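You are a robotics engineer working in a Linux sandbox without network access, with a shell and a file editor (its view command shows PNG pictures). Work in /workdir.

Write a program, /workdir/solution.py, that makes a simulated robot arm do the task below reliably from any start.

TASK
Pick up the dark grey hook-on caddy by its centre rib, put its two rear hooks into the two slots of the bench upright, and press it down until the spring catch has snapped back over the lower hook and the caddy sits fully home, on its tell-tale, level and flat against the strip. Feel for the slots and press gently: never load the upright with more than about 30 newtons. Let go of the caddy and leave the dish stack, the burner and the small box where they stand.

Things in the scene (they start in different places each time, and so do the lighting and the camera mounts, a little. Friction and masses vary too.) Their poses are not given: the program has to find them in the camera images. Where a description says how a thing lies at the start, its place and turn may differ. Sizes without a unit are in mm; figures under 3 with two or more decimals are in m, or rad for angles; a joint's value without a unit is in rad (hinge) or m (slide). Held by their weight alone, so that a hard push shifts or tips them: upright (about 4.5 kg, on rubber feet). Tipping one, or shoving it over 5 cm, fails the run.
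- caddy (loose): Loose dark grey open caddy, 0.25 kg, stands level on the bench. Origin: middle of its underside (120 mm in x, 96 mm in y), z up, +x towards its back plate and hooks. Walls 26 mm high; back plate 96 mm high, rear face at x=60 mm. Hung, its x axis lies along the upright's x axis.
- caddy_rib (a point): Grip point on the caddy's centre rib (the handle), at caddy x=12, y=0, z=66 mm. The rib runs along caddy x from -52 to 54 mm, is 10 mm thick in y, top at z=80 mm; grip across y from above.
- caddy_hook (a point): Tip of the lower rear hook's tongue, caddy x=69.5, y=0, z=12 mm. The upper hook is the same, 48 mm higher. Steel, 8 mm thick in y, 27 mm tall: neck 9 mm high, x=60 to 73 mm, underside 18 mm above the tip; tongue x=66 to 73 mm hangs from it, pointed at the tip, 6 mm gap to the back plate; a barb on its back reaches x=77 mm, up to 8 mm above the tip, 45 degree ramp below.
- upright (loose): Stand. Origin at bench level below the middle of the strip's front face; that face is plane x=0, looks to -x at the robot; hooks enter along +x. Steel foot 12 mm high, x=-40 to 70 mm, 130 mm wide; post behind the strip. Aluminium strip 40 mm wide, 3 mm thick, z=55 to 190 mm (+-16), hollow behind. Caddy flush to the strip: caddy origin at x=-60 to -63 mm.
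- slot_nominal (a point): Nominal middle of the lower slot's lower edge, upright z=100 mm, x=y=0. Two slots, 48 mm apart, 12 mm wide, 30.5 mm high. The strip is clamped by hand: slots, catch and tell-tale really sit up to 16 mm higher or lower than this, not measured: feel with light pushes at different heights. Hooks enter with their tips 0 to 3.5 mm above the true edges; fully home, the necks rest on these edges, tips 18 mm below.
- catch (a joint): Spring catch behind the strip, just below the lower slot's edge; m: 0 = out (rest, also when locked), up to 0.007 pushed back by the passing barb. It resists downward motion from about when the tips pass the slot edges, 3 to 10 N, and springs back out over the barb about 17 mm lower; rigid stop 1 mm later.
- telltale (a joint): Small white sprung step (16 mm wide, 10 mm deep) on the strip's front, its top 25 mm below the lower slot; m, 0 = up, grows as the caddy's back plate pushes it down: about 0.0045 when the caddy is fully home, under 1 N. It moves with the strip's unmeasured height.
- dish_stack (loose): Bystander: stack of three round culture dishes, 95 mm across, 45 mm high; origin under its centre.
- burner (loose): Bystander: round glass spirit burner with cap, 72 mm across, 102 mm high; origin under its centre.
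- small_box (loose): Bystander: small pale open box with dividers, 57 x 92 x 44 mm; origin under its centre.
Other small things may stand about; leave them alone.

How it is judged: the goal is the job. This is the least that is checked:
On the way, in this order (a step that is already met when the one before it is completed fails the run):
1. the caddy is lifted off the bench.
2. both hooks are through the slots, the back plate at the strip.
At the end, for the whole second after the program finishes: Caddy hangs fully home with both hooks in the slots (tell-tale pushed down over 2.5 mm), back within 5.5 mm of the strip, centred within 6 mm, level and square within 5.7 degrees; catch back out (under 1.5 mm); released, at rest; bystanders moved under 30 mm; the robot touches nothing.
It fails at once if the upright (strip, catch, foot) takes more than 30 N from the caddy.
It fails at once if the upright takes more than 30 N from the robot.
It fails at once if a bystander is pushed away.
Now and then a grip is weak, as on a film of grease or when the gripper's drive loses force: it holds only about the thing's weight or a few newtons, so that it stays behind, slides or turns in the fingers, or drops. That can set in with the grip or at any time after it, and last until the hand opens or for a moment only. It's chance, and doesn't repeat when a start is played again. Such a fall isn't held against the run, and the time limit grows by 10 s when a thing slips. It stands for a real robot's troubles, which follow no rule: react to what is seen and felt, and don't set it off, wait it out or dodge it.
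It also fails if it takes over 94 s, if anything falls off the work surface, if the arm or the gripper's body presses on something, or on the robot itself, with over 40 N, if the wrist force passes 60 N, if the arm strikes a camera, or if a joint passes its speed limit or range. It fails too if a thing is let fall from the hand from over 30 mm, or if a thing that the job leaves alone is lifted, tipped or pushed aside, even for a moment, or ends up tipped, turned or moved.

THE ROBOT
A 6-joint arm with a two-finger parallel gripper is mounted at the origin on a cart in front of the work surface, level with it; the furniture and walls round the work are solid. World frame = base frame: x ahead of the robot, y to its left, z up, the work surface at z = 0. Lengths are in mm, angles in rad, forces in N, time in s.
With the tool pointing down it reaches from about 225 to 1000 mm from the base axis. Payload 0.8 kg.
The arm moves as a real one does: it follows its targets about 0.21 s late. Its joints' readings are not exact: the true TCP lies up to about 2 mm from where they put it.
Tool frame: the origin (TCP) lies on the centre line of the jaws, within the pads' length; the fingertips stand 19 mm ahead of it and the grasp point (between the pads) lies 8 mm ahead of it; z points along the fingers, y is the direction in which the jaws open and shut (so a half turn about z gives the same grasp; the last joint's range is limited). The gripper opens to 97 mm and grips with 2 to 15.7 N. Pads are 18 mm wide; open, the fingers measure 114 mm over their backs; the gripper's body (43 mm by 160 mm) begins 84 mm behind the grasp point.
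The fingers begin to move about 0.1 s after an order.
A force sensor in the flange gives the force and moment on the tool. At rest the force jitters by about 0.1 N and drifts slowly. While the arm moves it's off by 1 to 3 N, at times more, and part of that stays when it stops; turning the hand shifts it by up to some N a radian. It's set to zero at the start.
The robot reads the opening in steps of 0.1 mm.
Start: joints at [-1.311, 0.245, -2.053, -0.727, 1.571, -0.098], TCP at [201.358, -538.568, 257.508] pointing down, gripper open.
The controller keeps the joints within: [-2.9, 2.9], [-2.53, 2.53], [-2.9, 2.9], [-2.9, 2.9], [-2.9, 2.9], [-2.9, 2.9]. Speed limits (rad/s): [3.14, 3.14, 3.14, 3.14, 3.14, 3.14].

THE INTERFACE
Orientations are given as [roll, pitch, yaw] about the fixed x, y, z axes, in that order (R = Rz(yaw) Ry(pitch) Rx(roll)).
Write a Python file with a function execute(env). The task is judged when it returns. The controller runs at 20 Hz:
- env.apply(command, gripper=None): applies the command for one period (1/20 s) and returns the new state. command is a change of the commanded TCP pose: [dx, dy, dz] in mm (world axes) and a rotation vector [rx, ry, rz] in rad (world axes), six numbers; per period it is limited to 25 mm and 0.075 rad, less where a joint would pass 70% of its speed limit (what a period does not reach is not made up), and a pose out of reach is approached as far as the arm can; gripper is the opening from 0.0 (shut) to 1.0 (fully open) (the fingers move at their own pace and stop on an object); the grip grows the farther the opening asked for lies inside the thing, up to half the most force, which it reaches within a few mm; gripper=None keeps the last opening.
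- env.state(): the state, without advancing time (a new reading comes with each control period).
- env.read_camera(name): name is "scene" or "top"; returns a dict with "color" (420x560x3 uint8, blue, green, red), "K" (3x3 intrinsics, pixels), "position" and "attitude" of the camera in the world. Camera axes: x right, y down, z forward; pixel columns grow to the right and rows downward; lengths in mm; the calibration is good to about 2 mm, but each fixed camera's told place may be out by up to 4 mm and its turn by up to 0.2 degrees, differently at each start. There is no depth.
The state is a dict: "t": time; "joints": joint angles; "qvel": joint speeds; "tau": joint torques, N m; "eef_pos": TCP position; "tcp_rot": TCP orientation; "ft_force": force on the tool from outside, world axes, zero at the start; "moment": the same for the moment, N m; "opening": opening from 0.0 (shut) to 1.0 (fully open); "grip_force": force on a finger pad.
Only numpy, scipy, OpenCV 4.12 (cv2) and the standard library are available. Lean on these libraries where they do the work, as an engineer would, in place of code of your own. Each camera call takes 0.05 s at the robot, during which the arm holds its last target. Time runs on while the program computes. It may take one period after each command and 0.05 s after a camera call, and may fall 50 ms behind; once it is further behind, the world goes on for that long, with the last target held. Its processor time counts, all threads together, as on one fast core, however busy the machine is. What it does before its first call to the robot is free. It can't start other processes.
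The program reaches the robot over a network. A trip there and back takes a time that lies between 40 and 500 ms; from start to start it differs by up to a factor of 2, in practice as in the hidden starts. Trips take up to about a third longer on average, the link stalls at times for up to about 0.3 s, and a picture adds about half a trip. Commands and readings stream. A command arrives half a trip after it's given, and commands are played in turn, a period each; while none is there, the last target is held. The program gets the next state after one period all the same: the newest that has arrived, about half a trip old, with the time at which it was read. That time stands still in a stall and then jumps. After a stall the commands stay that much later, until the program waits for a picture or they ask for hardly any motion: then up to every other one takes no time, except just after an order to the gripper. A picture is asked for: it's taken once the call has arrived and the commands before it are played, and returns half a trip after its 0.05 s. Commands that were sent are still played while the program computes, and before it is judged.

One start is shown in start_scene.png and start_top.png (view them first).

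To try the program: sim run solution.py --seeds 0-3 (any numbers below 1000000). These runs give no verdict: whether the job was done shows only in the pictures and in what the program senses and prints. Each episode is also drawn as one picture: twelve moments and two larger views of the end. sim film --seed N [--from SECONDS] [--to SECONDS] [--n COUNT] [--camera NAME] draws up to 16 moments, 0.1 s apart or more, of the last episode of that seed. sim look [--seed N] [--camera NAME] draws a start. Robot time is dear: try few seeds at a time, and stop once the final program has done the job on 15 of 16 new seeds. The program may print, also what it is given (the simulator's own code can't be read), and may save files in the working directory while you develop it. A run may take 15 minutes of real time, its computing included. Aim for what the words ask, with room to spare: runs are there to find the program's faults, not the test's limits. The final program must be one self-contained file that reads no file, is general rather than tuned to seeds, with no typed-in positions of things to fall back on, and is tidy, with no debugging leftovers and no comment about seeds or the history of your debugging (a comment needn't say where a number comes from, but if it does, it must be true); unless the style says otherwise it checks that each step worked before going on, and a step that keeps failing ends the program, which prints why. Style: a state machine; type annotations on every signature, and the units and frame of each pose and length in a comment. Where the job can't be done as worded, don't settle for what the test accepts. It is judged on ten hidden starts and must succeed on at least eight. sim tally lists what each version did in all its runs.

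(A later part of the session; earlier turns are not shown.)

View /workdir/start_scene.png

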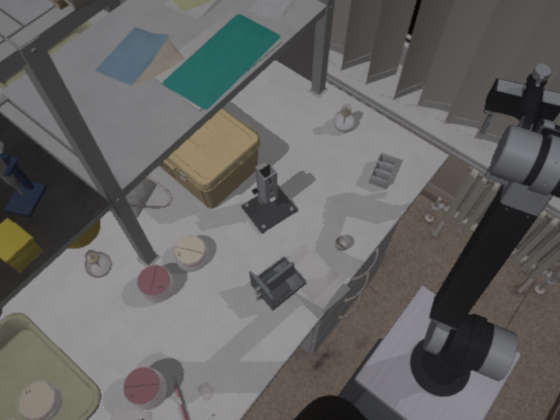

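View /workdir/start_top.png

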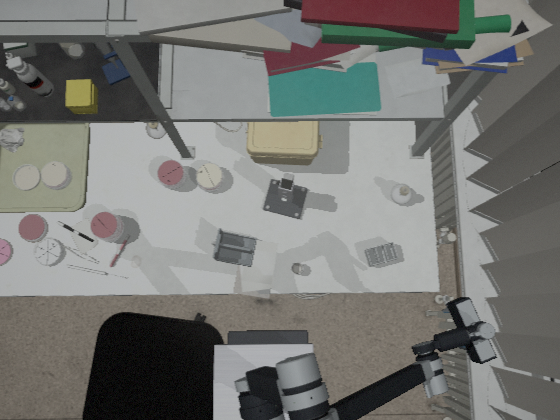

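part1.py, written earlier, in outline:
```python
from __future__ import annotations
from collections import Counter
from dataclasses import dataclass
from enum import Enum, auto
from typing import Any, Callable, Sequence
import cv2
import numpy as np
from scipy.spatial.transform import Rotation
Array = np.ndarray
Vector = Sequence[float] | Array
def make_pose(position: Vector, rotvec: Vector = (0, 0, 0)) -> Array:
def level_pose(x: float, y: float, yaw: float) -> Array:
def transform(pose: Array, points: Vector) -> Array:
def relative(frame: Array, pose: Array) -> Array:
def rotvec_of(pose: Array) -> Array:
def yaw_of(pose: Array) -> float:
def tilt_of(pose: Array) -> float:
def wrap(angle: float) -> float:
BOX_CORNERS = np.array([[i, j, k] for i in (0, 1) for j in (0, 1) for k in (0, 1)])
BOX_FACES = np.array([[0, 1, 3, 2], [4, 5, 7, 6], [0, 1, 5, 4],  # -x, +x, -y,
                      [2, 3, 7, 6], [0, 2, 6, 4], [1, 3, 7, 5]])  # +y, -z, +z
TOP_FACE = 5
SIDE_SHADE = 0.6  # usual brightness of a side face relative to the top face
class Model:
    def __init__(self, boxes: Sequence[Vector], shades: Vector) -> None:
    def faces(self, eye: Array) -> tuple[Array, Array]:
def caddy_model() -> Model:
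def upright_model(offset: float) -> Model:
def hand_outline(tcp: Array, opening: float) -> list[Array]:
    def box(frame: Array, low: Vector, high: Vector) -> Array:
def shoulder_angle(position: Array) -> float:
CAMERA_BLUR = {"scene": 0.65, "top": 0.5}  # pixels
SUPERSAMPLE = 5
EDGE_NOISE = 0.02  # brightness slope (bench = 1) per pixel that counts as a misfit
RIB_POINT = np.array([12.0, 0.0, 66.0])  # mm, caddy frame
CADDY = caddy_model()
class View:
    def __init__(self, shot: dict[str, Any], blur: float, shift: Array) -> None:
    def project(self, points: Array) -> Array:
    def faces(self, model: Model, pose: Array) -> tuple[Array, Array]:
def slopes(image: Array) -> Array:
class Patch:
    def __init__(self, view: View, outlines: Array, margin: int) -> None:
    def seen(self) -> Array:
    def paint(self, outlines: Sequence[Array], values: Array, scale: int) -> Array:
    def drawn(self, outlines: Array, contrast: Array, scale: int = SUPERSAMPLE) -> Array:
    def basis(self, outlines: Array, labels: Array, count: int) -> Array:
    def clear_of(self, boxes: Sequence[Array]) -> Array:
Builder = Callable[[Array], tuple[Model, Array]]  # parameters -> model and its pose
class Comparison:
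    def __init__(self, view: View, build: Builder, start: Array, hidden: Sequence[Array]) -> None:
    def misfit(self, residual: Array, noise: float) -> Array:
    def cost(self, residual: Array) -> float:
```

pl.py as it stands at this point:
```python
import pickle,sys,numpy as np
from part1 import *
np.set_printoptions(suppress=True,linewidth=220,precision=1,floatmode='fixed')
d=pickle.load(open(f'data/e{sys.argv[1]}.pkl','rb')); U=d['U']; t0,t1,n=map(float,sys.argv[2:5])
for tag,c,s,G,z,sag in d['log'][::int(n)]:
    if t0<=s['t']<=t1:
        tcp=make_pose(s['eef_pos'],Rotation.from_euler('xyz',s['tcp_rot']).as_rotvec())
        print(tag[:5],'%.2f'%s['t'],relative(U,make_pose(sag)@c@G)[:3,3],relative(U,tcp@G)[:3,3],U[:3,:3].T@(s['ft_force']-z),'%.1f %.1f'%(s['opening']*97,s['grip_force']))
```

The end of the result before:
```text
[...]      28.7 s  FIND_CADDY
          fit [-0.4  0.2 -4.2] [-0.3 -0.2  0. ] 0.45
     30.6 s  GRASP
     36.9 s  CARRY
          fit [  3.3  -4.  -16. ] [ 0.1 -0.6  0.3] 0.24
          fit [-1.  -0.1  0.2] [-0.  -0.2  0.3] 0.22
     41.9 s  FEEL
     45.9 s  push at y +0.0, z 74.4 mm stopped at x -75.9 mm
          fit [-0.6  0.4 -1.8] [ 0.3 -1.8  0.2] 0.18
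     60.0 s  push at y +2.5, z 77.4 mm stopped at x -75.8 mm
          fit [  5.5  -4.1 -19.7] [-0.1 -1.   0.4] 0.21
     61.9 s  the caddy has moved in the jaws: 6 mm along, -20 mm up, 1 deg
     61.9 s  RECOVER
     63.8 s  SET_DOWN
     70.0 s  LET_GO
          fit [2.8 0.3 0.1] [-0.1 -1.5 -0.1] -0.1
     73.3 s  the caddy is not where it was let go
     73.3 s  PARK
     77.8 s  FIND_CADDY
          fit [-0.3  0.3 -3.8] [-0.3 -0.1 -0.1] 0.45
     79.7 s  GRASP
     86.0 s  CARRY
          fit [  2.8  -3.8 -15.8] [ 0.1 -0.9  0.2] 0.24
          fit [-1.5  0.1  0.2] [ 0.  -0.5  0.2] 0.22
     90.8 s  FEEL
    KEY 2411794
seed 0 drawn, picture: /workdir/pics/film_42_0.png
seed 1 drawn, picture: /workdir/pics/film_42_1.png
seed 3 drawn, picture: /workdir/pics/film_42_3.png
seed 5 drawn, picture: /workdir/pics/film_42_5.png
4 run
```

```bash
cd /workdir; cat > show.py <<'E'
from part1 import *
import pickle,sys
rows=[]
for a in sys.argv[1:]:
    sd,ks=a.split(':'); d=pickle.load(open(f'data/e{sd}.pkl','rb')); P=d['pics']; print([(i,p[3],round(p[2]['t'],1)) for i,p in enumerate(P[::2])])
    for k in ks.split(','):
        k=int(k)*2; row=[]
        s=P[k][2]; tcp=make_pose(s['eef_pos'],Rotation.from_euler('xyz',s['tcp_rot']).as_rotvec()); T=tcp@P[k][4]
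        if P[k][3]=='LET_GO': T[2,3]=0
        for i in (0,1):
            n=P[k+i][0]; v=View(P[k+i][1],.5,d['shifts'][n]); c=P[k+i][1]['color']
            im=cv2.resize(((c/c.max())**.6*255).astype(np.uint8),None,fx=4,fy=4,interpolation=cv2.INTER_CUBIC)
            x,y=(v.project(T[:3,3]+[0,0,60])*4).astype(int); im=cv2.copyMakeBorder(im,0,200,0,0,0); row.append(im[y-190:y+190,x-190:x+190].copy())
            for b in hand_outline(tcp,s['opening']*97): cv2.polylines(im,[cv2.convexHull((v.project(b)*4+1.5).astype(np.int32))],True,(0,0,255))
            for o in v.faces(CADDY,T)[0]: cv2.polylines(im,[(o*4+2).astype(np.int32)],True,(0,255,0))
            row.append(im[y-190:y+190,x-190:x+190])
        rows.append(np.hstack(row))
cv2.imwrite('z.png',np.vstack(rows))
E
python3 show.py 3:2,3 5:2,3; python3 pl.py 5 42 62 8
```

View /workdir/z.png

```text
[(0, 'FIND_UPRIGHT', 0.0), (1, 'FIND_CADDY', 0.0), (2, 'CARRY', 14.6), (3, 'FEEL', 24.6), (4, 'LET_GO', 37.9), (5, 'CARRY', 47.3), (6, 'FEEL', 57.4), (7, 'LET_GO', 71.5), (8, 'CARRY', 81.0), (9, 'FEEL', 91.2)]
[(0, 'FIND_UPRIGHT', 0.0), (1, 'FIND_CADDY', 0.0), (2, 'CARRY', 13.1), (3, 'LET_GO', 23.2), (4, 'FIND_CADDY', 28.7), (5, 'CARRY', 40.2), (6, 'FEEL', 47.2), (7, 'FEEL', 61.3), (8, 'LET_GO', 72.2), (9, 'FIND_CADDY', 77.8), (10, 'CARRY', 89.1)]
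FEEL 42.33 [-101.8   -0.0   74.4] [-118.8    2.4   73.0] [-4.2  3.4 -2.2] 10.0 7.8
FEEL 42.72 [-81.0   0.1  74.4] [-93.6   2.7  74.0] [-3.2  4.0 -2.5] 10.0 7.8
FEEL 43.12 [-81.0   0.1  74.4] [-81.1   2.5  74.2] [-4.3  3.3 -2.8] 10.0 7.8
FEEL 43.52 [-81.0   0.1  74.4] [-80.5   2.5  74.3] [-4.1  3.8 -2.9] 10.0 7.8
FEEL 43.92 [-80.0   0.1  74.4] [-80.4   2.5  74.3] [-0.2 -0.1  0.0] 10.0 7.8
FEEL 44.33 [-78.4   0.1  74.4] [-79.0   2.5  74.3] [ 0.5 -0.8  0.6] 10.0 7.8
FEEL 44.72 [-76.8   0.1  74.4] [-77.4   2.5  74.3] [ 0.9 -0.1  0.1] 10.0 7.8
FEEL 45.12 [-75.2   0.1  74.4] [-76.1   2.5  74.2] [-0.7 -0.1  0.6] 10.0 7.8
FEEL 45.50 [-74.0   0.1  74.4] [-75.8   2.6  73.5] [-5.0  0.2  1.3] 10.0 7.8
FEEL 45.92 [-74.0   0.1  74.4] [-75.8   2.6  73.2] [-6.3  0.1  1.7] 10.0 7.8
FEEL 46.33 [-84.0   0.1  74.4] [-75.8   2.6  73.2] [-6.3  0.2  1.8] 10.0 7.8
FEEL 46.73 [-84.0   0.1  74.4] [-81.9   2.4  73.9] [ 0.3 -0.2 -0.2] 10.0 7.8
FEEL 47.11 [-84.0   0.1  74.4] [-83.2   2.4  74.3] [0.6 0.0 0.6] 10.0 7.8
FEEL 48.13 [-81.6   8.1  74.4] [-83.5   2.5  74.3] [0.7 0.0 0.5] 10.0 7.8
FEEL 48.53 [-81.0  10.1  74.4] [-81.7  11.7  75.8] [-0.3 -0.4  0.2] 10.0 7.8
FEEL 48.92 [-81.0  10.1  74.4] [-80.6  12.5  74.5] [-0.2 -0.5  0.3] 10.0 7.8
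FEEL 49.33 [-81.0  10.1  74.4] [-80.5  12.6  74.3] [-0.2 -0.6  0.3] 10.0 7.8
FEEL 49.73 [-79.6  10.1  74.4] [-80.1  12.6  74.3] [-0.3 -0.2  0.3] 10.0 7.8
FEEL 50.13 [-78.0  10.1  74.4] [-78.6  12.8  74.3] [-0.1 -0.3  0.3] 10.0 7.8
FEEL 50.53 [-76.4  10.1  74.4] [-77.0  12.8  74.3] [0.3 0.5 0.5] 10.0 7.8
FEEL 50.93 [-74.8  10.1  74.4] [-75.4  12.9  74.3] [-0.1  0.6 -0.5] 10.0 7.8
FEEL 51.33 [-73.2  10.1  74.4] [-73.8  12.9  74.3] [ 0.1  0.5 -0.2] 10.0 7.8
FEEL 51.73 [-71.6  10.1  74.4] [-72.3  13.0  74.3] [ 0.3  0.7 -0.1] 10.0 7.8
FEEL 52.13 [-70.0  10.1  74.4] [-70.7  13.0  74.3] [-0.4  0.6  0.3] 10.0 7.8
FEEL 52.52 [-68.4  10.1  74.4] [-69.1  13.1  74.3] [ 0.1 -0.0 -0.3] 10.0 7.8
FEEL 52.94 [-66.8  10.1  74.4] [-67.4  13.1  74.3] [-0.1  0.1 -0.1] 10.0 7.8
FEEL 53.33 [-65.2  10.1  74.4] [-65.9  13.2  74.3] [0.1 0.3 0.4] 10.0 7.8
FEEL 53.73 [-63.6  10.1  74.4] [-64.2  12.6  74.3] [0.4 0.2 0.7] 10.0 7.8
FEEL 54.00 [-62.0  10.1  74.4] [-63.1  12.7  74.3] [0.0 0.1 0.8] 10.0 7.8
FEEL 54.52 [-61.0  10.1  74.4] [-62.6  12.7  73.9] [-3.0  1.1  1.6] 10.0 7.8
FEEL 54.84 [-61.0  10.1  74.4] [-62.4  12.8  73.5] [-6.0  1.6  2.0] 10.0 7.9
FEEL 55.33 [-62.7  10.1  74.4] [-62.4  12.8  73.3] [-6.2  1.2  2.0] 10.0 7.9
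FEEL 55.73 [-76.3  10.1  74.4] [-62.6  12.8  73.3] [-2.0  1.5  0.3] 10.0 7.9
FEEL 56.14 [-83.8   9.7  74.6] [-79.2  11.9  73.9] [ 0.0 -1.0  0.1] 10.0 7.8
FEEL 56.53 [-81.0   2.6  77.4] [-82.0   9.4  75.8] [ 0.4  0.3 -0.1] 10.0 7.8
FEEL 56.93 [-81.0   2.6  77.4] [-83.1   5.1  76.0] [ 1.0  0.5 -0.1] 10.0 7.8
FEEL 57.33 [-81.0   2.6  77.4] [-80.8   5.1  77.1] [ 0.3  0.7 -0.3] 10.0 7.8
FEEL 57.73 [-81.0   2.6  77.4] [-80.6   5.2  77.2] [0.4 0.8 0.2] 10.0 7.8
FEEL 58.13 [-79.8   2.6  77.4] [-80.2   5.2  77.4] [ 0.1 -0.1 -0.0] 10.0 7.8
FEEL 58.53 [-78.2   2.6  77.4] [-78.5   5.2  78.2] [-0.1 -0.3 -0.9] 10.0 7.8
FEEL 58.93 [-76.6   2.6  77.4] [-76.5   5.3  79.1] [-0.3 -0.7  0.0] 10.0 7.8
FEEL 59.33 [-75.0   2.6  77.4] [-75.9   5.3  77.3] [-1.1 -0.4  0.1] 10.0 7.8
FEEL 59.72 [-74.2   2.6  77.4] [-75.7   5.4  76.5] [-5.3  0.5  1.4] 10.0 7.8
FEEL 60.13 [-75.7   2.6  77.4] [-75.7   5.4  76.3] [-6.4  1.0  1.7] 10.0 7.8
FEEL 60.52 [-84.0   2.6  77.4] [-75.8   5.4  76.3] [-2.7  1.0  0.5] 10.0 7.8
FEEL 60.92 [-84.0   2.6  77.4] [-82.5   4.9  77.2] [ 0.1 -0.7  0.0] 10.0 7.8
FEEL 61.33 [-84.0   2.6  77.4] [-83.3   4.9  77.3] [ 0.3 -0.6  0.3] 10.0 7.8
```

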